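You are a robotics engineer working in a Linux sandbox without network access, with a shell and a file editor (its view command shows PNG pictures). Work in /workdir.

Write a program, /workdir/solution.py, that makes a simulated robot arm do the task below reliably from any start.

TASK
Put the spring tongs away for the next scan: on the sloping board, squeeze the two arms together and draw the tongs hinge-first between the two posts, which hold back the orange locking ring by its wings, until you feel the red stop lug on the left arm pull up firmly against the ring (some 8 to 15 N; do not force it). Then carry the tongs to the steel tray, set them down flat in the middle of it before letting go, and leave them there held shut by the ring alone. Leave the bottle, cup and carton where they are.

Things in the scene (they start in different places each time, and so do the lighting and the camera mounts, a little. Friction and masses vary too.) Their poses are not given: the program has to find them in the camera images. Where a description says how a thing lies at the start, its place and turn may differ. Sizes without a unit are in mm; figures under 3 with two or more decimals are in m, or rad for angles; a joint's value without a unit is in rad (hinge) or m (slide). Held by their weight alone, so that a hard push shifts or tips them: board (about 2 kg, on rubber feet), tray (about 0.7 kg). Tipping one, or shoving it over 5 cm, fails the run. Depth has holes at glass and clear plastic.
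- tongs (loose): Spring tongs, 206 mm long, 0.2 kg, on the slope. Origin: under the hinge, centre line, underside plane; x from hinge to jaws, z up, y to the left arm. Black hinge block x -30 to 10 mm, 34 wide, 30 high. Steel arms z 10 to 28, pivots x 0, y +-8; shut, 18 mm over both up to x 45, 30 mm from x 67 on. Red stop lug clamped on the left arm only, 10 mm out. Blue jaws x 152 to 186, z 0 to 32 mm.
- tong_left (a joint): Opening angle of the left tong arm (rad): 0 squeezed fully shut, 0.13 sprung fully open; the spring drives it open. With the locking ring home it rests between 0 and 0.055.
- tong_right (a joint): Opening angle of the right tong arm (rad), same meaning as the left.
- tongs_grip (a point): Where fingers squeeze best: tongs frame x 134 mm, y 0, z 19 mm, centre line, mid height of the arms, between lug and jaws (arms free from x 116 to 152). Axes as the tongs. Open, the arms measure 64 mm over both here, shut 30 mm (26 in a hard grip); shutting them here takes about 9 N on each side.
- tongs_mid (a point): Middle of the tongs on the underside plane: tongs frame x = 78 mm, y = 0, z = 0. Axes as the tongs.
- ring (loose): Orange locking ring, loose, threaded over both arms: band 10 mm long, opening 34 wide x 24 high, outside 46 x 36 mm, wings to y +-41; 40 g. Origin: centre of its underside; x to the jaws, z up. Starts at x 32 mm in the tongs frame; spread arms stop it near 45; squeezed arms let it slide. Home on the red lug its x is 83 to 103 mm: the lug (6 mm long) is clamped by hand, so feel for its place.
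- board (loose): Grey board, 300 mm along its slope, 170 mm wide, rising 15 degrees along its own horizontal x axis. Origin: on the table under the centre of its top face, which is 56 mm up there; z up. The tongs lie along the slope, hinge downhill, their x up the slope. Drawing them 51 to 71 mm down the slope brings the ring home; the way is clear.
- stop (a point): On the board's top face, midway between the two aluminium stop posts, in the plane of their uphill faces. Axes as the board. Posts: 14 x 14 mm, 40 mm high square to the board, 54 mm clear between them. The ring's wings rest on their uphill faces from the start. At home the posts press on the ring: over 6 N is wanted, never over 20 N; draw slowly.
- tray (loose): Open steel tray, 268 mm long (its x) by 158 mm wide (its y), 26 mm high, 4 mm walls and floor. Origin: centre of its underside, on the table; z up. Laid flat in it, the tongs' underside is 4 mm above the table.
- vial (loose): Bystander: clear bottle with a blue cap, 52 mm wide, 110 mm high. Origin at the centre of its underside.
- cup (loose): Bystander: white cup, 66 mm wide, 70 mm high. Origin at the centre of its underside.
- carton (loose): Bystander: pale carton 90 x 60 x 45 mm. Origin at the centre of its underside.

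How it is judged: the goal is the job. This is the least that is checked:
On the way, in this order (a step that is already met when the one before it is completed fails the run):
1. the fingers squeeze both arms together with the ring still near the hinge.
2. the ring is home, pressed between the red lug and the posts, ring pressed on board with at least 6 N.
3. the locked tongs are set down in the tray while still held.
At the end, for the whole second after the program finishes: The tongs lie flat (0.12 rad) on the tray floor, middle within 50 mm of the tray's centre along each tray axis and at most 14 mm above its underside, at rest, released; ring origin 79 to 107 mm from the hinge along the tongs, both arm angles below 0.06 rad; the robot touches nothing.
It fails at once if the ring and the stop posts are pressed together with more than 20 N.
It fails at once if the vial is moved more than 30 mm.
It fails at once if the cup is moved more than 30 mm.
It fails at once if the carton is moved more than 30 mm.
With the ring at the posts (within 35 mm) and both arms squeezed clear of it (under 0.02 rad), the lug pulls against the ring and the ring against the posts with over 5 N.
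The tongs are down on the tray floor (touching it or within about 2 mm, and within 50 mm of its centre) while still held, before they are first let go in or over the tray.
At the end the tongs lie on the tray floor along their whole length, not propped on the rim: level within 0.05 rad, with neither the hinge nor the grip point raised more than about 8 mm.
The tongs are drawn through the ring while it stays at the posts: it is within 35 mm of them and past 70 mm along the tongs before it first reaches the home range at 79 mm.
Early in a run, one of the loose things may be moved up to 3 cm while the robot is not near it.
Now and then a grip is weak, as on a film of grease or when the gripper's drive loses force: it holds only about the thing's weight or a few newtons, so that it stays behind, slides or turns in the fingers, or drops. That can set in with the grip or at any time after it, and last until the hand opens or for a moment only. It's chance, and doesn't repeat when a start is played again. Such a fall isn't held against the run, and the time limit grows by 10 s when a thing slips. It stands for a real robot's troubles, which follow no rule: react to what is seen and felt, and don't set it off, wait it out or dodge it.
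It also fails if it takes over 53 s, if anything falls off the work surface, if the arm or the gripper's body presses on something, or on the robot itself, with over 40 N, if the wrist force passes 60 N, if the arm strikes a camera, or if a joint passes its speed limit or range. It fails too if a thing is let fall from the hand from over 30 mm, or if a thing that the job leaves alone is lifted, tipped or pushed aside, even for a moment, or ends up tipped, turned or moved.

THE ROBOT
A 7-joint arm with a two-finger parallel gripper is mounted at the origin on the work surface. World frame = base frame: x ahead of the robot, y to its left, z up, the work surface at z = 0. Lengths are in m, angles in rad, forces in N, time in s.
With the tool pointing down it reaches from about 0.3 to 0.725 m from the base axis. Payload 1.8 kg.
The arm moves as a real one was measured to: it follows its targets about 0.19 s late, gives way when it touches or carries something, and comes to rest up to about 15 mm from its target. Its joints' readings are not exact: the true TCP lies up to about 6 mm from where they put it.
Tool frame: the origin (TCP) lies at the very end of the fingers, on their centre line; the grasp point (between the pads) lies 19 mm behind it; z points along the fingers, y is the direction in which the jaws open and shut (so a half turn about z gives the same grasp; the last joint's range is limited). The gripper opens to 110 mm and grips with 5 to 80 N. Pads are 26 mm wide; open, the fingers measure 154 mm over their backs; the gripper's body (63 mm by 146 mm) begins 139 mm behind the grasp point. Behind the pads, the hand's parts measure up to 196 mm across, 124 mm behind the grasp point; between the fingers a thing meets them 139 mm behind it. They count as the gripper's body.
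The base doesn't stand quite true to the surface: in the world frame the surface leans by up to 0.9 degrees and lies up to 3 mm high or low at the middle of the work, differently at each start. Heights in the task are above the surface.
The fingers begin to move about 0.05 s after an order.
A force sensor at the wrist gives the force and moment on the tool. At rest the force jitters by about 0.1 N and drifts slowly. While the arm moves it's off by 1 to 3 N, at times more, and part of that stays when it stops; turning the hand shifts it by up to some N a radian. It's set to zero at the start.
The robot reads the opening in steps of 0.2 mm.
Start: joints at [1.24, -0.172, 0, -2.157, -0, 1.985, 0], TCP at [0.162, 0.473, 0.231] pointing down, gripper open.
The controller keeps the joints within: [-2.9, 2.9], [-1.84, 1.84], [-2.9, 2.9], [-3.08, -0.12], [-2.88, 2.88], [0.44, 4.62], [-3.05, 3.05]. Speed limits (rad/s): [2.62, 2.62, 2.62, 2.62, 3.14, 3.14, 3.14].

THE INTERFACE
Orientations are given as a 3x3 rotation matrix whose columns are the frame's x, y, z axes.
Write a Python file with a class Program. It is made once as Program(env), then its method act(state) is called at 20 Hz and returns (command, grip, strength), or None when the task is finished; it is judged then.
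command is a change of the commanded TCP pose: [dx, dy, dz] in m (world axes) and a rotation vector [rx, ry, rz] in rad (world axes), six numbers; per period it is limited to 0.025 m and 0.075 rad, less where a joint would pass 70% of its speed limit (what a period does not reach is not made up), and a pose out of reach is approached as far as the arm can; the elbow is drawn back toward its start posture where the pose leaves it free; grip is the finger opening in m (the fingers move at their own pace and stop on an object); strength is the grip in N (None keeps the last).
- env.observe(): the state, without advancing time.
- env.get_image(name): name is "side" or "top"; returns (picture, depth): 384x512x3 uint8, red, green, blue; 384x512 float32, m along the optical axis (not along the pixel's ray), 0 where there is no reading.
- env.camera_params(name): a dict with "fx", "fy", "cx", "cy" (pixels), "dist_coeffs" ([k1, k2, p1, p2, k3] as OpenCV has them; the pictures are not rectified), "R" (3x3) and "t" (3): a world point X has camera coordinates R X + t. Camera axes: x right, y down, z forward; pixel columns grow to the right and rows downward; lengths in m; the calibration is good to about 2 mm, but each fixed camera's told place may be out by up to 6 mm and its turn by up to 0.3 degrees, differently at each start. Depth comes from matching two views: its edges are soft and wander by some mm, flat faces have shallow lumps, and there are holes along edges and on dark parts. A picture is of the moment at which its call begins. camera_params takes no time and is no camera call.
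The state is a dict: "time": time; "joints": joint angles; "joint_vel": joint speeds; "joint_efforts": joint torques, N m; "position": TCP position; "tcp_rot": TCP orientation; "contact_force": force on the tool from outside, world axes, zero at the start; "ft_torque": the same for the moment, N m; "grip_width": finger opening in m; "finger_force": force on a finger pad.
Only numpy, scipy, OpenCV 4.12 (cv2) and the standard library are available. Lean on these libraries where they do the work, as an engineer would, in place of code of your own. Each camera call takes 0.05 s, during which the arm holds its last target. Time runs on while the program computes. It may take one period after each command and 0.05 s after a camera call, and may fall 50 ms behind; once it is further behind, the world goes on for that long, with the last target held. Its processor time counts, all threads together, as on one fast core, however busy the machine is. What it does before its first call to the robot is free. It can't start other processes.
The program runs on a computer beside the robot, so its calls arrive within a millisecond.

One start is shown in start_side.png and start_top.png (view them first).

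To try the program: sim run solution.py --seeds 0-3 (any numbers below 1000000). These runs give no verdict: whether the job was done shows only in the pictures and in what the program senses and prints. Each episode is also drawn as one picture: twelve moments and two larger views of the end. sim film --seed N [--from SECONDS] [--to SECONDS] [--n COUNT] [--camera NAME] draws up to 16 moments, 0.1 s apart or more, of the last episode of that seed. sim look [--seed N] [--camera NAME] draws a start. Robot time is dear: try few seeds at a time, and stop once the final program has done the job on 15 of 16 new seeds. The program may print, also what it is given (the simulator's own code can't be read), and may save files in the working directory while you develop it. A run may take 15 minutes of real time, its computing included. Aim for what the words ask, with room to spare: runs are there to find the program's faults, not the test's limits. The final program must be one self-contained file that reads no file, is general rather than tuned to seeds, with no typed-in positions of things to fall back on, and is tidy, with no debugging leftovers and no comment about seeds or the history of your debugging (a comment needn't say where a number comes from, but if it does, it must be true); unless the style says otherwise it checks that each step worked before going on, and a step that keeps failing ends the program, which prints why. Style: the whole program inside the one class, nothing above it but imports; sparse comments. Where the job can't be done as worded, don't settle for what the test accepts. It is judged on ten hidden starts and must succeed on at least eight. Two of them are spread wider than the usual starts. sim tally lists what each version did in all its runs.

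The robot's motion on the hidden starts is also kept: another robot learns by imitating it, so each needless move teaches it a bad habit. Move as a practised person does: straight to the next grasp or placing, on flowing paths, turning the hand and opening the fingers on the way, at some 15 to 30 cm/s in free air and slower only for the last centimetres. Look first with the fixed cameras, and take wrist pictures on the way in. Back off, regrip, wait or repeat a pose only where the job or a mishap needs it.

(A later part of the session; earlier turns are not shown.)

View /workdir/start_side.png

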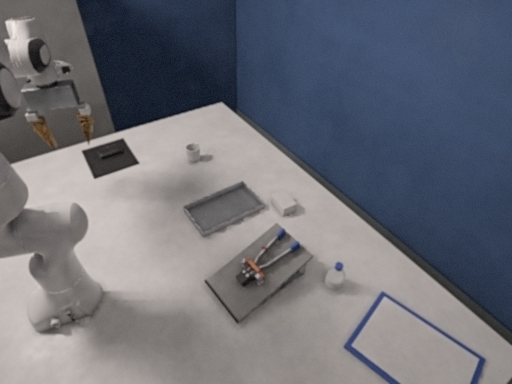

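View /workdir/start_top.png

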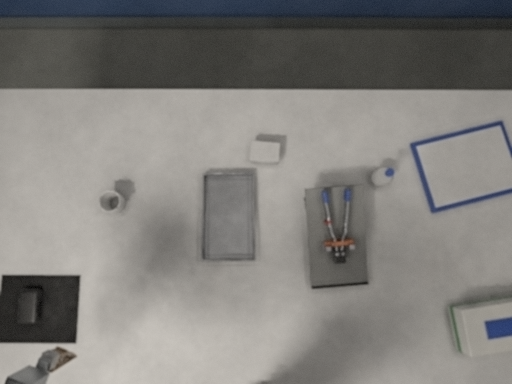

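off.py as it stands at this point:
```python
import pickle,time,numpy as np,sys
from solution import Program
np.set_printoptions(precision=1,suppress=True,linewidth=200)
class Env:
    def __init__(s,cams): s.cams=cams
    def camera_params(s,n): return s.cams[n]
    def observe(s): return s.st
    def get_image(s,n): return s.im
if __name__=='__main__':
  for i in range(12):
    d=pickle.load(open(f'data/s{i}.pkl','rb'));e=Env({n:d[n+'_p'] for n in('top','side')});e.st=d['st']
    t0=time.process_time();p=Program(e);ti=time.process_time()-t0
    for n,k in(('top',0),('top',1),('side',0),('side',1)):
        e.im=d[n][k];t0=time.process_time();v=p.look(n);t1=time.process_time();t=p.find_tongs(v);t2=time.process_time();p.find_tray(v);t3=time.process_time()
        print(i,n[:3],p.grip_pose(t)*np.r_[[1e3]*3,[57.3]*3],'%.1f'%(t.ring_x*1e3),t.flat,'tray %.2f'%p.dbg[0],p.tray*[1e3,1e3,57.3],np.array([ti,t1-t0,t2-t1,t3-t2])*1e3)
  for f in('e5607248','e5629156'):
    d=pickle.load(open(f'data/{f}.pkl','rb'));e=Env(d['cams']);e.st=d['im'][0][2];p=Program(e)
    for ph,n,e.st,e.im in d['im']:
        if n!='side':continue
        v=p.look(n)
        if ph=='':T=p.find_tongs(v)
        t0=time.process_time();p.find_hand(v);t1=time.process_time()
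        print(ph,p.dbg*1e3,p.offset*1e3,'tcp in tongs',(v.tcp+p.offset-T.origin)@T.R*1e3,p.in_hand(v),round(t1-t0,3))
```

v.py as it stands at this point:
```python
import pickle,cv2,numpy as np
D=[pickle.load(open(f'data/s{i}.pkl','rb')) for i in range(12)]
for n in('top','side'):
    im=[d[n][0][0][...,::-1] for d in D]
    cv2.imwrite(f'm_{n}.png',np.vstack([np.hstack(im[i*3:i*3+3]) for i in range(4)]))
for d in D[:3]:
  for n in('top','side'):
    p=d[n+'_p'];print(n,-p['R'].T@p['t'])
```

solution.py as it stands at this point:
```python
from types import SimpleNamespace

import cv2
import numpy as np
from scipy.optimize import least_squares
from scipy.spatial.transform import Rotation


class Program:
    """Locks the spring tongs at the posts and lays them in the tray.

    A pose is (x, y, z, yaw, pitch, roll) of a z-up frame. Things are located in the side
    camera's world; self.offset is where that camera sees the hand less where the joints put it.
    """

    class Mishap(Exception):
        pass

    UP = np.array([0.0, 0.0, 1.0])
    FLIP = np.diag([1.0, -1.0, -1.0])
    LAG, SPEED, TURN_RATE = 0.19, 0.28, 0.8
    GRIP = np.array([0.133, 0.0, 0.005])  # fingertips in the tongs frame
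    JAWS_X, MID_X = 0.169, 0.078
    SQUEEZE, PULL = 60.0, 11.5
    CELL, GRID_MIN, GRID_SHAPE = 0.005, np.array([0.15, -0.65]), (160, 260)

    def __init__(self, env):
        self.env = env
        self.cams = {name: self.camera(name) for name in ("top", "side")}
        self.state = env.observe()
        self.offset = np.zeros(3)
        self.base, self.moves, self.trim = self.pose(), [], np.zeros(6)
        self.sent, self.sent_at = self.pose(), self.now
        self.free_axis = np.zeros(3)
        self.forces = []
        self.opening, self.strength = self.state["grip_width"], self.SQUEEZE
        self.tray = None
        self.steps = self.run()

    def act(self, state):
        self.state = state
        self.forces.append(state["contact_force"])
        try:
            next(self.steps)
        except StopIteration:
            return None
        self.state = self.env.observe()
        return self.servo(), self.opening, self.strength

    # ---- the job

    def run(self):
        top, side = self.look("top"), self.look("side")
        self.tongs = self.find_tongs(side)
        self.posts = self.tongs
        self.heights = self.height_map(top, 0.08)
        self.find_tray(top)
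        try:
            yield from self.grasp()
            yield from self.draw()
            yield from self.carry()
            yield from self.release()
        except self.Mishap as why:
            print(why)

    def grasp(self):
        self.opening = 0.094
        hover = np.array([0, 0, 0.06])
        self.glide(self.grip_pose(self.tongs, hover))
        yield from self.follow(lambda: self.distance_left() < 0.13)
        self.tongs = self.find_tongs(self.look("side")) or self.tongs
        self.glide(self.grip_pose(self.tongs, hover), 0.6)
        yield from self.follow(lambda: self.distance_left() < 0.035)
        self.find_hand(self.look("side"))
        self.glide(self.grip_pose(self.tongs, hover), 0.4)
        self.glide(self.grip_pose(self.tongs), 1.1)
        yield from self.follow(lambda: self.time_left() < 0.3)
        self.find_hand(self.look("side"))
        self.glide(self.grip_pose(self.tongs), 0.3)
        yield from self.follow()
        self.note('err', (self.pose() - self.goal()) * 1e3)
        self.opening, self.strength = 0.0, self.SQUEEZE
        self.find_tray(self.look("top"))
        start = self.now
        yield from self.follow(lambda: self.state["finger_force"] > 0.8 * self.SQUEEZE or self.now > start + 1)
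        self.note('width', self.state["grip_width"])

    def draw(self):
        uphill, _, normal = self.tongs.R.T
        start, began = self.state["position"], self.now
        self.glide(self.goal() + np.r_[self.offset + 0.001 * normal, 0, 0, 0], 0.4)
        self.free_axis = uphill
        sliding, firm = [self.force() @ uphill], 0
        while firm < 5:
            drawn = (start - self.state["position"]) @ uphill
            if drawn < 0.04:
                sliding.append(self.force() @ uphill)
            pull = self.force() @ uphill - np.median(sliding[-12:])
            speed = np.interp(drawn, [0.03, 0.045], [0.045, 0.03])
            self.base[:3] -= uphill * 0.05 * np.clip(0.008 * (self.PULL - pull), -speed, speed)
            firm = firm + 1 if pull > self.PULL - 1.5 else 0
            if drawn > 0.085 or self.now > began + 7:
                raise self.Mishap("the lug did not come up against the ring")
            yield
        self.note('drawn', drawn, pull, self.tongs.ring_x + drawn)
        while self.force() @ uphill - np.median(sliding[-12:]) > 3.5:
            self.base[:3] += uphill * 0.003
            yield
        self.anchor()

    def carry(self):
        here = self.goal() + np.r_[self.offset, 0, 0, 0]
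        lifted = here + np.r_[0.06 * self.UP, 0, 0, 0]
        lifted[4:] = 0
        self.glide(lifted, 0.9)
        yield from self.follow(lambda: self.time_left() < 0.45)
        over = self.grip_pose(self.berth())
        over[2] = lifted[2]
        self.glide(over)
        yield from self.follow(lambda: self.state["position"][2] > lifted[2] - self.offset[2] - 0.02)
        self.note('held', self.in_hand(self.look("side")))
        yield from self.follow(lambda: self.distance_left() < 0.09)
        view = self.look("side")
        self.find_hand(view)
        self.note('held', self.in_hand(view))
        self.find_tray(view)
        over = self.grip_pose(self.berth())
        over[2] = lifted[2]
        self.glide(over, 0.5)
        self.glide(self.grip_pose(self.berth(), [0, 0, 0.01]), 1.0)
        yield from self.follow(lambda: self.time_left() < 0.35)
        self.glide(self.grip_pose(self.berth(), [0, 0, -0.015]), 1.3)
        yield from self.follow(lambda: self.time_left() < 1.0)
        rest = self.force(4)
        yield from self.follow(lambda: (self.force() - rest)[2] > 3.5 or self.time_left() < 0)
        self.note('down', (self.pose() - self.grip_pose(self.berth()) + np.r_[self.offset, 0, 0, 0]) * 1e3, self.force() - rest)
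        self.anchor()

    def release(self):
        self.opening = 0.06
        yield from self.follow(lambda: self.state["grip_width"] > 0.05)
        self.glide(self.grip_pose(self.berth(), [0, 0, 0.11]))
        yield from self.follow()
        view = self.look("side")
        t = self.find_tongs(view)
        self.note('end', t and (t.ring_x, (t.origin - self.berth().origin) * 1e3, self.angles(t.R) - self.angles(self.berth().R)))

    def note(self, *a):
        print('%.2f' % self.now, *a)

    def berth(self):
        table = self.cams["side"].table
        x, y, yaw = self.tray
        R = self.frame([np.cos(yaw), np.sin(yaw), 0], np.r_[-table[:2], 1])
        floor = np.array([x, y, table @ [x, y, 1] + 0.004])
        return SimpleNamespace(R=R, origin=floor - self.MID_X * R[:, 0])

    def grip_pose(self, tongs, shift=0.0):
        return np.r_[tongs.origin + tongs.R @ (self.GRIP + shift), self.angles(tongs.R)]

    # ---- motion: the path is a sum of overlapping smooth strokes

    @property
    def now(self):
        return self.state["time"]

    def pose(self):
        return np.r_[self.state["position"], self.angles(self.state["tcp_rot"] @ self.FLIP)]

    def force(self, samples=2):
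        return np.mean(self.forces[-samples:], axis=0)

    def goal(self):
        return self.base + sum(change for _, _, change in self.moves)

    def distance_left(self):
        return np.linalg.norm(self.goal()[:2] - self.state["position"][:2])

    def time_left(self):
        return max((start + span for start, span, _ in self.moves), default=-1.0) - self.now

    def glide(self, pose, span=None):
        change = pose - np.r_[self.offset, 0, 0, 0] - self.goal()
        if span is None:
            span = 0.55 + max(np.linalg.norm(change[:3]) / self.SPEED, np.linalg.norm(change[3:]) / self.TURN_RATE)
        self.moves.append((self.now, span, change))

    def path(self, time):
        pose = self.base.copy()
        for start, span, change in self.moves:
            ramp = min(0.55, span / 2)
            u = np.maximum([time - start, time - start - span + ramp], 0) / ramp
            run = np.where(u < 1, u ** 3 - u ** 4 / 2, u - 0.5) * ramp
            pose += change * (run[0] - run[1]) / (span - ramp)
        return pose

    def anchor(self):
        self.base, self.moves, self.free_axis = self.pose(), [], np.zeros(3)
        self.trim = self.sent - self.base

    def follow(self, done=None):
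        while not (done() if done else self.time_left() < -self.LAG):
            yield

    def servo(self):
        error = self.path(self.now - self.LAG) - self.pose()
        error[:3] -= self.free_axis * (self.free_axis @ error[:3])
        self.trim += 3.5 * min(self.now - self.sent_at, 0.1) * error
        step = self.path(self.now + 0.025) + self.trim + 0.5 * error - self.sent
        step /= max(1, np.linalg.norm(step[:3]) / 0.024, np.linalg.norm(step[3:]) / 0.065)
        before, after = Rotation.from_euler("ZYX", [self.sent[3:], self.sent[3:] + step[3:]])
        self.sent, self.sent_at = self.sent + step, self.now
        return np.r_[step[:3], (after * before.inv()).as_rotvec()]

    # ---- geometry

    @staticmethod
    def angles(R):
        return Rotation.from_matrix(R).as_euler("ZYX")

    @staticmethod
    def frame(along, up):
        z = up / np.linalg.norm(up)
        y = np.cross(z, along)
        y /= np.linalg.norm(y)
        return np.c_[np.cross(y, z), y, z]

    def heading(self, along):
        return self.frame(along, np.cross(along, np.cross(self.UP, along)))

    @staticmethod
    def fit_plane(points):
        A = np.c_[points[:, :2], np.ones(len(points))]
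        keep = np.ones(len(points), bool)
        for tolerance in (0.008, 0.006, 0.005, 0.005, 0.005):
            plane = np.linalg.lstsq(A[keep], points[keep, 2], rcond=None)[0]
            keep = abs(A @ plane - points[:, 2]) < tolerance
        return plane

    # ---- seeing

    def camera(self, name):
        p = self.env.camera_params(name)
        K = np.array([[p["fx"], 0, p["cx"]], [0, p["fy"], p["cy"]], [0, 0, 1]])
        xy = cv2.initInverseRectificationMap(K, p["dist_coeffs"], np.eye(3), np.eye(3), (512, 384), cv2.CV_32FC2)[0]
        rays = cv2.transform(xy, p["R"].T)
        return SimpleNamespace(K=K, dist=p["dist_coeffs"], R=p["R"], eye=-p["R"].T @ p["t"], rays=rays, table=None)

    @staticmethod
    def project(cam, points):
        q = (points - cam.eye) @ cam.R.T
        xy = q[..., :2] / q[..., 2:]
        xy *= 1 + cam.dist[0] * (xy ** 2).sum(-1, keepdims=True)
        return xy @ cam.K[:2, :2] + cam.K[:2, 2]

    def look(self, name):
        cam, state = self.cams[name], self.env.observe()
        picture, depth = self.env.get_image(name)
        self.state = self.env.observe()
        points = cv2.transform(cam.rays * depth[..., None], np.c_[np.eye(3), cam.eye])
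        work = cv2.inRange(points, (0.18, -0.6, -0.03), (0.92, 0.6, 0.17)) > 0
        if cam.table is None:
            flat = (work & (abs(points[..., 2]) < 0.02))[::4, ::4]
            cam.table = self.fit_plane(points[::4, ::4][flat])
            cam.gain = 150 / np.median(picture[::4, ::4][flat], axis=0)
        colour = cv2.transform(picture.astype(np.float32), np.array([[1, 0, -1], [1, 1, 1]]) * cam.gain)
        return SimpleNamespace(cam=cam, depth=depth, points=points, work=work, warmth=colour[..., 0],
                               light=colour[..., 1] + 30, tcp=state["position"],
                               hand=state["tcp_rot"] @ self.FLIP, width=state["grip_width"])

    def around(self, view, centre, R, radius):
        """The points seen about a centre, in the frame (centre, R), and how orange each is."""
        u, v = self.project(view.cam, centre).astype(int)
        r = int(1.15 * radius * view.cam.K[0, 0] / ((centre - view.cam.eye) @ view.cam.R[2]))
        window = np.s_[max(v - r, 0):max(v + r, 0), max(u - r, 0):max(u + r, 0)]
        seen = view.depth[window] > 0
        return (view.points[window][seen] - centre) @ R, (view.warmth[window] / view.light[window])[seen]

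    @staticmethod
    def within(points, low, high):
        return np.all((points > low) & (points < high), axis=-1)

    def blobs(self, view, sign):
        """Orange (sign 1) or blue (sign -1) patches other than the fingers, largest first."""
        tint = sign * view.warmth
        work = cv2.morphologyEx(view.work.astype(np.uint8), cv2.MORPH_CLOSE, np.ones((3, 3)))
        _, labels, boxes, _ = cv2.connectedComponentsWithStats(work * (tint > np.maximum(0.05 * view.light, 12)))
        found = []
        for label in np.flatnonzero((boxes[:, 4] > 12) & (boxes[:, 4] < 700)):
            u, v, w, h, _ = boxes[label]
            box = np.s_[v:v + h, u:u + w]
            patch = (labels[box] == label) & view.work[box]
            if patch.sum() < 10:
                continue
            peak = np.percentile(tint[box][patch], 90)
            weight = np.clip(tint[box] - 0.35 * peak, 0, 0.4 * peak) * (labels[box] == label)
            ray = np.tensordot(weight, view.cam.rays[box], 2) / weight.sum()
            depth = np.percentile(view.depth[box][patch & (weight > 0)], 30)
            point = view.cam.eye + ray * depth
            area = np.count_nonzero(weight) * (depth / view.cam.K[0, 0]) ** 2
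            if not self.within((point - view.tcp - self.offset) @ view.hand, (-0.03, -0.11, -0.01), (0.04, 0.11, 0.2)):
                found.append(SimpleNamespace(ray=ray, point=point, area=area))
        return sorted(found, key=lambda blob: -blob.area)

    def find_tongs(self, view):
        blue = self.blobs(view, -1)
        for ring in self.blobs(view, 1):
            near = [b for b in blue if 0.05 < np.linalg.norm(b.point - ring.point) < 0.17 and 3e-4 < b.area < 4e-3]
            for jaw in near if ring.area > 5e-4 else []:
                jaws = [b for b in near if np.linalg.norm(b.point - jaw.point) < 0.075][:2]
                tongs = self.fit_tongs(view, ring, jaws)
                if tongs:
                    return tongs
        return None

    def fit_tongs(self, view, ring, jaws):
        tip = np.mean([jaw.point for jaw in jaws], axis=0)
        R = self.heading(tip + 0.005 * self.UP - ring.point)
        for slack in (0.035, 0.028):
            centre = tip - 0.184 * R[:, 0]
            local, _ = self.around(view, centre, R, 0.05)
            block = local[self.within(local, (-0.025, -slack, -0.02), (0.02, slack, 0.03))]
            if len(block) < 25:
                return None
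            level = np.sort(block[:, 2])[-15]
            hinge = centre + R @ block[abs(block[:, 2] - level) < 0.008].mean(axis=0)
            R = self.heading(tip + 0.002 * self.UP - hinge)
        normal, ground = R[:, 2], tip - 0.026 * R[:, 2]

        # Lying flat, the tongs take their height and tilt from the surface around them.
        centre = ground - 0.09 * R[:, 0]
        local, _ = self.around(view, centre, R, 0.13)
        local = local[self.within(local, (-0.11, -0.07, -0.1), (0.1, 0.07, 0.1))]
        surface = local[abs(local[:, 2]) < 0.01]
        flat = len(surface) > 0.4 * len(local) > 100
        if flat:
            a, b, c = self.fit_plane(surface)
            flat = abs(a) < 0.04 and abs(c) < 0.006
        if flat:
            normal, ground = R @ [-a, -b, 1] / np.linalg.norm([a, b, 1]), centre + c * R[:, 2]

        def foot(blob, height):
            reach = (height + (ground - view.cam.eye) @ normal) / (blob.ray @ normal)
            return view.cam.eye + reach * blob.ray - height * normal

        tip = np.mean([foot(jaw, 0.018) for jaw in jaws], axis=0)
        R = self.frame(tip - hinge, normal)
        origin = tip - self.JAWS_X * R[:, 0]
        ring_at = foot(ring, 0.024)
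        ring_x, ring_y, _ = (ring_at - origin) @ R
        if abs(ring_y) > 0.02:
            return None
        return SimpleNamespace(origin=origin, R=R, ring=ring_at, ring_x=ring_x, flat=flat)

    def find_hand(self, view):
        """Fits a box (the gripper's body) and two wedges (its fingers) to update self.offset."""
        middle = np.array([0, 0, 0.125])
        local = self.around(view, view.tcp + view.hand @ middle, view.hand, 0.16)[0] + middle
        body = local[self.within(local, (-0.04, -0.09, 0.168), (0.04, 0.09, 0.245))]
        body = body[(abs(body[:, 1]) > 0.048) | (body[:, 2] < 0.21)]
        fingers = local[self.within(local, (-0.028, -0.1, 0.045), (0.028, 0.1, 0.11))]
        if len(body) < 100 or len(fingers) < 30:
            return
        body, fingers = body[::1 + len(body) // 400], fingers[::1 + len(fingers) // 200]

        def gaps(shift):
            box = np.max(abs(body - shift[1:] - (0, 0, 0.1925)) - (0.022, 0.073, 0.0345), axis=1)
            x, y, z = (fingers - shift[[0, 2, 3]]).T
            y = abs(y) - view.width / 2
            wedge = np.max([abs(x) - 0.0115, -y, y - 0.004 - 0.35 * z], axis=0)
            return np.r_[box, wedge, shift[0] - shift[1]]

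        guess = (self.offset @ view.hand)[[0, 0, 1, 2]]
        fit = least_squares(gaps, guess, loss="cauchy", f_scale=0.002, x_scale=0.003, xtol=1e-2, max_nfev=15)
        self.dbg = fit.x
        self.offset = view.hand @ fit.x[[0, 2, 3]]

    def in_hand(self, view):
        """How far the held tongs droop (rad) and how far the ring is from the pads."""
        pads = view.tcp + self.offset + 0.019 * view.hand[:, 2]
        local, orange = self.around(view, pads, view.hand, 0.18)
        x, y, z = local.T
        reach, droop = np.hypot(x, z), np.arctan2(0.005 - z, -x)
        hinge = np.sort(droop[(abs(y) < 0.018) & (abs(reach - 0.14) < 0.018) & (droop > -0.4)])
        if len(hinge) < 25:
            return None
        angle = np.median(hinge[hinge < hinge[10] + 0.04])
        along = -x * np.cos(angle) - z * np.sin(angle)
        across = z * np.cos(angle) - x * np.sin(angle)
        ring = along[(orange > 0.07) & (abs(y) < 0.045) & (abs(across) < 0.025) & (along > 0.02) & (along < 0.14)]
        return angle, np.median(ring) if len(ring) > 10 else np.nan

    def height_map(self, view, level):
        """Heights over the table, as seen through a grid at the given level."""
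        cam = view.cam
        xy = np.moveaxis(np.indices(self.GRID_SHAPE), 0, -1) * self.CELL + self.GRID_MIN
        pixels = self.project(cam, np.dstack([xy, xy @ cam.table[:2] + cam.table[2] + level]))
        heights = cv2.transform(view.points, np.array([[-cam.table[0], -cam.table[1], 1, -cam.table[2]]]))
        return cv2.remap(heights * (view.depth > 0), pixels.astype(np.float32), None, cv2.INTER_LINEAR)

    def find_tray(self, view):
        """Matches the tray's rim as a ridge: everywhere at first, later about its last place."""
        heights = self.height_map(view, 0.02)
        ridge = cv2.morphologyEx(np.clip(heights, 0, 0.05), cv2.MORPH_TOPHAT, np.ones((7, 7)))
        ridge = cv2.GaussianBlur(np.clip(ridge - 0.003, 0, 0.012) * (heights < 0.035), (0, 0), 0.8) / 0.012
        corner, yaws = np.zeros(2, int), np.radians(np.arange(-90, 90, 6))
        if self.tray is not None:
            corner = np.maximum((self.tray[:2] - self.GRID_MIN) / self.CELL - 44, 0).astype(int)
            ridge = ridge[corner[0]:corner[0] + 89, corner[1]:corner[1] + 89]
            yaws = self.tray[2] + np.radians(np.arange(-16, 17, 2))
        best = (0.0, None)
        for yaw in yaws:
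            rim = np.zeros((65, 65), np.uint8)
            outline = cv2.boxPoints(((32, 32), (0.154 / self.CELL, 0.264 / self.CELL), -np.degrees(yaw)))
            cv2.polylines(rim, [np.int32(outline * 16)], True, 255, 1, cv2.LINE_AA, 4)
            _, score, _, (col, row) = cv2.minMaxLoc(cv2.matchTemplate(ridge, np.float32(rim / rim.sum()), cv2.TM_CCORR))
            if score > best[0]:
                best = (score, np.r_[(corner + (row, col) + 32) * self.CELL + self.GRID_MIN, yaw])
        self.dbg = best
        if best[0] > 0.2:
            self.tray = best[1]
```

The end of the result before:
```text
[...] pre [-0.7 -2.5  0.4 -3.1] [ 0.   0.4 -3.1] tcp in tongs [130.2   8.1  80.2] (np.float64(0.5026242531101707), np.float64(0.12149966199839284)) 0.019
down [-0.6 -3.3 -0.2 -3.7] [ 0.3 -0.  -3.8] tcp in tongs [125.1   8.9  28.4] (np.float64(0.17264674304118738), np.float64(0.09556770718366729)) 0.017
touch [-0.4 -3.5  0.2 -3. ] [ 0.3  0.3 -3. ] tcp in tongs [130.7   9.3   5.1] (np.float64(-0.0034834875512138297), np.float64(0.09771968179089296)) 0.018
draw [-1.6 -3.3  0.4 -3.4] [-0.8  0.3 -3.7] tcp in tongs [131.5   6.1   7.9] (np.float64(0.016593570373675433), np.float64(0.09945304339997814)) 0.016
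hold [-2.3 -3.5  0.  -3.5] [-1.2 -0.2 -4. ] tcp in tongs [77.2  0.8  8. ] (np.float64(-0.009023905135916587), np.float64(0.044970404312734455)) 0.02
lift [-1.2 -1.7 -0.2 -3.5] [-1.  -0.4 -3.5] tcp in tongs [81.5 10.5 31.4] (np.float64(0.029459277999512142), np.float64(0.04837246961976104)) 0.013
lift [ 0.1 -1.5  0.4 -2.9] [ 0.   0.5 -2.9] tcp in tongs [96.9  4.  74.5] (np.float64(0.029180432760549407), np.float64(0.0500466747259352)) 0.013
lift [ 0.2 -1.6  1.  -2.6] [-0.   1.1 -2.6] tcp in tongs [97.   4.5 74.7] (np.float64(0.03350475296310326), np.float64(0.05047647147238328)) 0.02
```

```bash
cd /workdir; python3 - <<'E'
s=open('solution.py').read()
old=s[s.index("        for slack in (0.035, 0.028):"):s.index("            R = self.heading(tip + 0.002")]
new='''        for _ in range(2):
            centre = tip - 0.18 * R[:, 0]
            local, _ = self.around(view, centre, R, 0.05)
            block = local[self.within(local, (-0.035, -0.035, -0.025), (0.02, 0.035, 0.03))]
            if len(block) < 25:
                return None
            level = np.sort(block[:, 2])[-15]
            block = block[(block[:, 2] > level - 0.015) & (block[:, 0] < 0.012)]
            sight = (centre - view.cam.eye) @ R
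            middle = block.mean(axis=0)
            hinge = centre + R @ (middle + sight * (level - 0.008 - middle[2]) / sight[2] + (0, 0, 0.008))
'''
s=s.replace(old,new).replace("0.169, 0.078","0.168, 0.078")
s=s.replace("        R = self.frame(tip - hinge, normal)\n","        R = self.frame(tip - hinge, normal)\n        self.dbg2=(np.degrees(np.arctan2(*self.frame(tip - foot(ring,.024), normal)[1::-1,0])),(hinge-ground)@normal)\n")
open('solution.py','w').write(s)
E
cat > off2.py <<'E'
from off import *
for i in range(12):
    d=pickle.load(open(f'data/s{i}.pkl','rb'));e=Env({n:d[n+'_p'] for n in('top','side')});e.st=d['st'];p=Program(e);o=[];H=[]
    for n in('top','side'):
      for k in range(3):
        e.im=d[n][k];v=p.look(n);t=p.find_tongs(v);o.append([p.grip_pose(t)[3]*57.3,p.dbg2[0],p.dbg2[1]*1e3])
        if n=='side': p.find_hand(v);H.append(p.dbg*1e3)
    print(i,*np.array(o).T,np.mean(H,0))
E
python3 off2.py
```

```text
0 [-16.7 -16.2 -16.5 -16.5 -16.4 -16.6] [-15.6 -15.2 -15.6 -15.5 -15.2 -14.9] [33.  28.  32.4 30.  27.4 28.9] [-2.2 -5.3  1.6  2.9]
1 [14.7 15.4 15.4 16.5 16.4 16.6] [14.3 14.3 14.3 15.9 15.9 15.9] [33.  32.  32.2 32.7 31.8 32.9] [-1.1 -3.8 -1.9 -2.4]
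2 [-14.1 -14.  -14.1 -15.8 -18.1 -15.4] [-13.8 -13.7 -13.8 -13.3 -13.9 -13.5] [31.2 32.4 31.1 28.  27.4 26.7] [ 3.  -0.4  0.4  1.9]
3 [2.2 1.9 3.1 4.3 4.  3.9] [2.3 1.8 2.3 2.7 2.6 2.8] [31.6 27.9 30.6 32.4 32.1 31.8] [-0.8 -3.  -0.7 -3.8]
4 [-13.9 -14.  -14.1 -14.5 -14.1 -14.8] [-14.1 -13.9 -14.  -14.4 -14.  -14.4] [31.1 28.  28.  30.2 27.9 30. ] [-5.5 -9.2  4.9  3.2]
5 [-8.4 -8.4 -8.2 -5.7 -5.9 -5.8] [-9.4 -8.9 -8.9 -5.4 -5.3 -5.4] [28.  32.5 32.6 31.8 32.3 33. ] [-2.2 -5.5  3.7  5.2]
6 [-4.2 -4.6 -4.2 -3.2 -3.1 -2.8] [-3.6 -3.6 -3.6 -4.6 -4.3 -4.5] [33.7 32.5 32.8 30.8 31.5 30.4] [ 1.6 -1.7  0.9  2.2]
7 [-9.8 -9.7 -9.9 -7.7 -8.2 -7.5] [-9.3 -9.5 -9.4 -7.1 -7.2 -7. ] [32.1 32.5 32.3 28.8 30.7 29.4] [-0.8 -4.7  8.3  2.6]
8 [10.4 10.6 10.9 10.1 10.5 10.2] [9.5 9.9 9.5 9.2 9.3 9.3] [32.8 28.  32.3 28.9 28.2 29.2] [-7.5 -9.9  1.5 -1.9]
9 [ 9.4  9.6  9.5 11.7 11.6 11.6] [ 8.8  8.8  8.7 12.  11.9 11.9] [33.2 30.5 32.  31.1 31.5 31.8] [ 0.1 -2.5  7.3  1.9]
10 [-12.1 -12.3 -12.2 -10.3 -10.1 -10.6] [-10.3 -10.4 -10.5 -10.   -9.2  -9.3] [33.3 34.2 33.2 30.6 31.1 30.9] [-1.  -5.   3.8 10. ]
11 [-15.  -14.7 -15.6 -18.  -18.3 -18.1] [-14.7 -14.8 -14.8 -14.3 -14.1 -14.3] [33.2 32.8 31.9 29.5 28.4 29.1] [-2.1 -5.4  3.5  7.5]
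```

```bash
cd /workdir; cat > off3.py <<'E'
from off import *
import cv2
rows=[]
for i in (9,5,11):
    d=pickle.load(open(f'data/s{i}.pkl','rb'));e=Env({n:d[n+'_p'] for n in('top','side')});e.st=d['st'];p=Program(e);row=[]
    for n in('top','side'):
        e.im=d[n][0];v=p.look(n);t=p.find_tongs(v)
        if n=='top':T=t
        # orthographic view on plane 28 mm above the board, in top's axes
        g=np.dstack(np.meshgrid(np.arange(-.1,.1,.0005)[::-1],np.arange(-.06,.21,.0005)[::-1]))[...,::-1]
        W=t.origin+T.R[:,0]*0+np.dstack([g,np.full(g.shape[:2],.028)])@T.R.T
        px=p.project(v.cam,W).astype(np.float32)
        h=((v.points-t.origin)@t.R[:,2]).astype(np.float32)
        a=cv2.remap(np.mean([x[0] for x in d[n]],0).astype(np.uint8)[...,::-1].copy(),px,None,cv2.INTER_CUBIC)
        b=cv2.applyColorMap(np.clip(cv2.remap(h,px,None,cv2.INTER_LINEAR)/.045*255,0,255).astype(np.uint8),cv2.COLORMAP_TURBO)
        for I in(a,b):
            cv2.line(I,(200,0),(200,540),(0,255,0));cv2.line(I,(0,420),(400,420),(0,255,0));cv2.line(I,(0,84),(400,84),(0,255,0))
        row+=[a,b]
    rows.append(np.hstack(row))
cv2.imwrite('o.png',np.vstack(rows))
E
python3 off3.py
```

View /workdir/o.png

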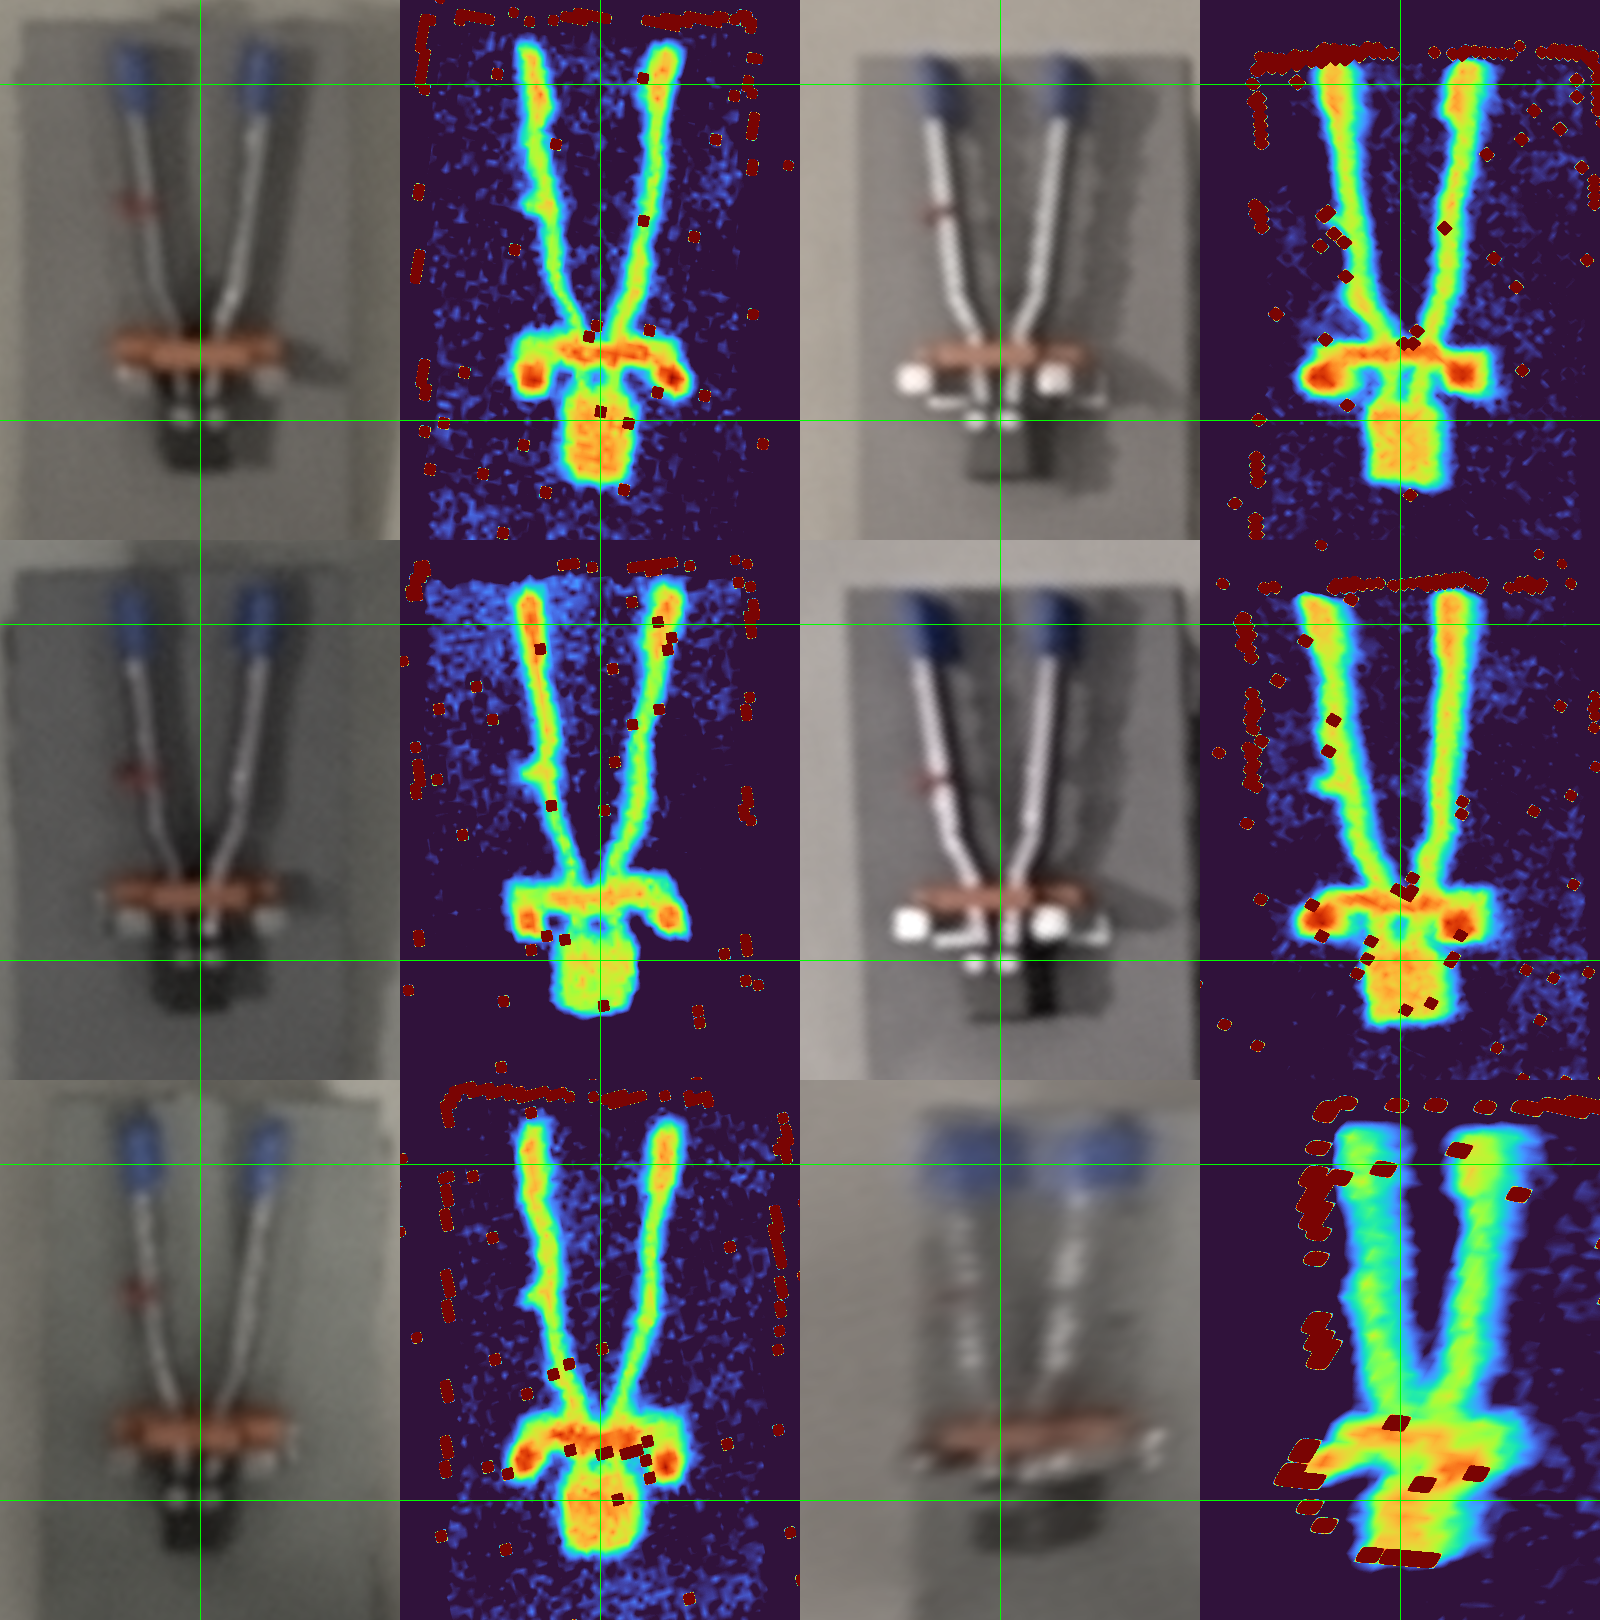

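```bash
cd /workdir; python3 - <<'E'
s=open('solution.py').read()
old=s[s.index("            block = block[(block[:, 2] > level - 0.015)"):s.index("            R = self.heading(tip + 0.002")]
s=s.replace(old,"            hinge = centre + R @ block[abs(block[:, 2] - level) < 0.008].mean(axis=0)\n")
old=s[s.index("        R = self.frame(tip - hinge, normal)\n"):s.index("    def find_hand")]
new='''        R = self.frame(tip - hinge, normal)
        origin, ring_at = tip - self.JAWS_X * R[:, 0], foot(ring, 0.024)
        ring_x, ring_y, _ = (ring_at - origin) @ R

        # The centre line runs through the middles of slices across the depth silhouette.
        centre = origin + self.MID_X * R[:, 0]
        local = self.around(view, centre, R, 0.13)[0] + (self.MID_X, 0, 0)
        local = local[self.within(local, (-0.04, -0.052, 0.013), (0.19, 0.052, 0.042))]
        sight = local - (view.cam.eye - origin) @ R
        x, y, _ = (local + sight * (0.021 - local[:, 2:]) / sight[:, 2:]).T
        slices = [(at, y[abs(x - at) < 0.005]) for at in np.arange(-0.02, 0.175, 0.008) if abs(at - ring_x + 0.006) > 0.028]
        middles = np.array([(at, (ys.min() + ys.max()) / 2) for at, ys in slices if len(ys) > 5])
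        if len(middles) < 10 or abs(ring_y) > 0.02:
            return None
        line = least_squares(lambda k: np.polyval(k, middles[:, 0]) - middles[:, 1], (0, 0), loss="cauchy", f_scale=0.002)
        origin, R = origin + line.x[1] * R[:, 1], self.frame(R @ (1, line.x[0], 0), normal)
        self.dbg2=(line.x[1]*1e3+line.x[0]*133,np.median(abs(line.fun)))
        return SimpleNamespace(origin=origin, R=R, ring=ring_at, ring_x=ring_x, flat=flat)

'''
s=s.replace(old,new)
open('solution.py','w').write(s)
E
python3 off2.py; python3 off.py | tail -18 | cut -c1-90
```

```text
0 [-17.  -16.7 -16.8 -16.7 -15.7 -16.2] [-0.7 -0.5 -0.6 -1.  -0.3 -0.5] [0.7 0.9 0.5 0.8 1.1 0.6] [-2.2 -5.3  1.6  2.9]
1 [15.1 15.2 16.  15.4 15.3 15.4] [ 0.8  0.7  0.6 -1.4 -1.1 -1.8] [0.8 1.1 1.5 0.8 1.  0.5] [-1.1 -3.8 -1.9 -2.4]
2 [-15.5 -15.3 -15.3 -14.7 -17.3 -13.6] [-1.9 -2.3 -2.3  0.9  1.4  1.2] [0.5 0.9 0.8 1.  0.9 0.6] [ 3.  -0.4  0.4  1.9]
3 [2.7 3.1 3.6 3.1 2.6 3.2] [-0.8 -0.8  0.1 -1.9 -1.9 -1.1] [1.  0.8 0.6 0.6 0.6 0.8] [-0.8 -3.  -0.7 -3.8]
4 [-14.1 -14.5 -14.3 -14.1 -12.8 -13.7] [0.8 0.  0.6 2.9 3.  1.7] [0.7 0.3 0.5 0.6 0.4 0.9] [-5.5 -9.2  4.9  3.2]
5 [-7.9 -8.2 -8.3 -7.2 -7.2 -7.4] [-0.3 -0.9 -0.5 -1.8 -2.4 -2.3] [0.6 0.6 0.9 0.7 0.9 0.5] [-2.2 -5.5  3.7  5.2]
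6 [-4.9 -4.5 -4.5 -4.2 -3.9 -3.6] [-0.5  0.1 -0.  -0.6 -1.  -1.2] [0.8 0.9 0.7 0.7 0.9 0.9] [ 1.6 -1.7  0.9  2.2]
7 [-10.  -10.   -9.9  -8.   -9.2  -8.8] [-0.6 -0.7 -0.8 -2.  -2.1 -2.8] [0.5 0.8 0.6 0.7 0.4 1. ] [-0.8 -4.7  8.3  2.6]
8 [11.  10.9 10.9 11.3 11.1 10. ] [1.7 1.9 1.8 2.5 1.3 0.5] [0.5 0.6 0.8 1.1 0.8 0.7] [-7.5 -9.9  1.5 -1.9]
9 [ 9.7  9.9  9.2  9.7 10.1 10.3] [-0.1  0.3 -1.1 -2.9 -2.7 -2.8] [0.8 1.  0.5 0.5 0.4 0.5] [ 0.1 -2.5  7.3  1.9]
10 [-12.  -12.  -11.7 -12.5 -12.3 -12. ] [-0.6  0.   0.1 -3.4 -5.4 -4. ] [0.8 0.3 1.  0.7 0.9 0.5] [-1.  -5.   3.8 10. ]
11 [-14.2 -15.  -15.  -16.7 -17.  -16.5] [ 2.9  2.   2.   3.2 -0.2  2. ] [0.8 0.5 0.5 1.1 1.5 1. ] [-2.1 -5.4  3.5  7.5]
 [-2.5 -4.6  1.3  3.1] [-2.  -1.9  3.1] tcp in tongs [-380.6  226.6  281.8] None 0.021
pre [-3.  -2.9 -0.4  0.3] [-3.   0.4 -0.4] tcp in tongs [123.3  -3.4  91.3] (np.float64(0.
down [-5.4 -2.5  0.6 -0.1] [-4.9  1.9 -1.4] tcp in tongs [130.7   2.3  30.1] (np.float64(0
touch [-6.1 -3.3  0.6 -0.3] [-5.5  2.1 -1.8] tcp in tongs [126.8   2.9   2.5] (np.float64(
draw [-6.4 -2.9  0.4 -0.8] [-5.7  2.  -2.3] tcp in tongs [129.8   6.2   4.6] (np.float64(0
hold [-4.6 -4.3 -1.2  0.7] [-4.7  0.1 -0.6] tcp in tongs [75.1  4.1  6.1] (np.float64(-0.0
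lift [-6.8 -5.7  0.4  0.6] [-6.5  2.3  0.4] tcp in tongs [77.7  0.7 32.4] (np.float64(0.03
lift [-4.9 -3.1 -0.6 -0.6] [-4.9  0.8 -0.6] tcp in tongs [96.1  5.6 72.5] (np.float64(0.01
lift [-4.8 -4.2  0.  -1.2] [-4.6  1.3 -1.3] tcp in tongs [96.1  6.2 71.8] (np.float64(0.01
 [-1.3 -3.8 -1.8 -2.4] [ 1.3 -1.8 -2.4] tcp in tongs [-52.5 828.1 197. ] None 0.021
pre [-0.7 -2.5  0.4 -3.1] [ 0.   0.4 -3.1] tcp in tongs [129.   10.   80.2] (np.float64(0.
down [-0.6 -3.3 -0.2 -3.7] [ 0.3 -0.  -3.8] tcp in tongs [123.9  10.6  28.4] (np.float64(0
touch [-0.4 -3.5  0.2 -3. ] [ 0.3  0.3 -3. ] tcp in tongs [129.5  11.1   5.1] (np.float64(
draw [-1.6 -3.3  0.4 -3.4] [-0.8  0.3 -3.7] tcp in tongs [130.3   7.9   7.9] (np.float64(0
hold [-2.3 -3.5  0.  -3.5] [-1.2 -0.2 -4. ] tcp in tongs [76.2  1.4  8. ] (np.float64(-0.0
lift [-1.2 -1.7 -0.2 -3.5] [-1.  -0.4 -3.5] tcp in tongs [80.3 11.2 31.4] (np.float64(0.02
lift [ 0.1 -1.5  0.4 -2.9] [ 0.   0.5 -2.9] tcp in tongs [95.8  5.1 74.5] (np.float64(0.02
lift [ 0.2 -1.6  1.  -2.6] [-0.   1.1 -2.6] tcp in tongs [95.9  5.6 74.7] (np.float64(0.03
```

```bash
cd /workdir; sed -i 's/(0, 0, 0.1925)) - (0.022, 0.073, 0.0345)/(0, 0, 0.194)) - (0.023, 0.073, 0.036)/' solution.py
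cat > harness.txt <<'E'


import pickle, time as _t
_Base = Program
class Program(_Base):
    def __init__(s, env):
        s.log, s.ims = [], []
        outer = s
        class E:
            observe = staticmethod(env.observe); camera_params = staticmethod(env.camera_params)
            def get_image(_, n):
                st = env.observe(); im = env.get_image(n); outer.ims.append((n, st, im, outer.offset.copy())); return im
        s.real = env
        np.set_printoptions(precision=3, suppress=True, linewidth=200)
        super().__init__(E())
    def act(s, st):
        r = super().act(st)
        g = s.steps
        ph = []
        while g is not None and g.gi_frame is not None:
            ph.append(g.gi_code.co_name); g = g.gi_yieldfrom
        s.log.append(dict(st, sent=s.sent.copy(), ref=s.path(st['time'] - s.LAG), ph='/'.join(p for p in ph[1:] if p != 'follow'), out=r))
        if r is None:
            for n in ('top', 'side'): s.env.get_image(n)
            f = '/workdir/data/r%d.pkl' % (_t.time() * 1000 % 1e8); print('LOG', f)
            pickle.dump(dict(log=s.log, ims=s.ims, cams={n: s.real.camera_params(n) for n in ('top', 'side')}), open(f, 'wb'))
        return r
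E
cat > go.sh <<'E'
#!/bin/bash
cd /workdir; cat solution.py harness.txt $2 > dev.py; sim run dev.py --seeds $1 | tee last.txt | grep -v -E "drawn, pic|printed:|LOG" | sed 's/(forces smoothed.*limit)//'
awk '/^seed .*:/{s=$2; sub(":","",s)} /LOG/{system("mv " $2 " data/run" s ".pkl")}' last.txt
E
chmod +x go.sh; ./go.sh 0-3
```

```text
seed 0: ran (13.6 s)
  peaks : {'wrist_N': 14.02, 'joint_speed': 0.35}
    4.10 err [ 1.429  2.499 -1.781 -1.359  0.383  2.809]
    4.45 width 0.02275
    7.35 drawn 0.059315409476766306 10.560194547866338 0.09222289931757638
    8.70 held (np.float64(0.0008094041705187194), np.float64(0.0427560688776518))
    9.70 held (np.float64(-0.00043277436306952694), np.float64(0.043527122279957337))
    10.80 down [-3.963 -1.433 -2.326  0.797 11.709  2.27 ] [-2.408  1.296  5.042]
    12.20 end (np.float64(0.08579553180497028), array([ 3.74 ,  1.197, -0.61 ]), array([ 0.002, -0.014,  0.004]))
seed 1: ran (15.6 s)
  peaks : {'wrist_N': 13.52, 'joint_speed': 0.3}
    4.95 err [ 0.427  0.249 -1.498 -4.386 -3.992  2.59 ]
    5.30 width 0.0225
    8.05 drawn 0.056138070394903074 11.4540914506496 0.08854795363863928
    9.40 held (np.float64(-0.01291850933050016), np.float64(0.05269507751253725))
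    11.15 held (np.float64(-0.03089267830445134), np.float64(0.05417019597558481))
    12.80 down [-0.236 -1.871 -1.488 -0.521 -1.625 -4.115] [-2.578 -0.611  6.376]
    14.20 end (np.float64(0.0846734787977386), array([-4.571, -3.46 ,  1.022]), array([-0.008, -0.006,  0.009]))
seed 2: ran (13.35 s)
  peaks : {'wrist_N': 13.68, 'joint_speed': 0.41}
    3.85 err [  4.232   1.296  -1.798   1.552 -10.622   0.754]
    4.20 width 0.02275
    6.70 drawn 0.05220824604716034 11.133556548349137 0.08573099194755467
    8.05 held (np.float64(-0.014476140975532414), np.float64(0.05493847056134524))
    9.45 held (np.float64(-0.020864006673386698), np.float64(0.057547763712212985))
    10.55 down [-3.149  0.319  2.78  -1.534  8.978  3.138] [-1.377  0.103  3.654]
    11.95 end (np.float64(0.08194533770556042), array([-4.773,  3.062,  0.755]), array([0.021, 0.006, 0.016]))
seed 3: ran (14.65 s)
  peaks : {'wrist_N': 15.36, 'joint_speed': 0.37}
    4.95 err [ 1.191 -0.287 -2.305 -2.933 -5.708  3.423]
    5.30 width 0.02225
    8.05 drawn 0.05564911255613641 11.252947584034187 0.08995513498280519
    9.40 held (np.float64(-0.02573601003441349), np.float64(0.05461267281048908))
    10.80 held (np.float64(-0.028391497660270423), np.float64(0.053715104658007884))
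    11.85 down [-1.068 -2.275 -1.437 -3.601 10.592 -4.376] [-1.921 -0.969  4.685]
    13.25 end (np.float64(0.08451021808139102), array([-4.245, -1.669,  2.324]), array([0.029, 0.019, 0.007]))
4 run
```

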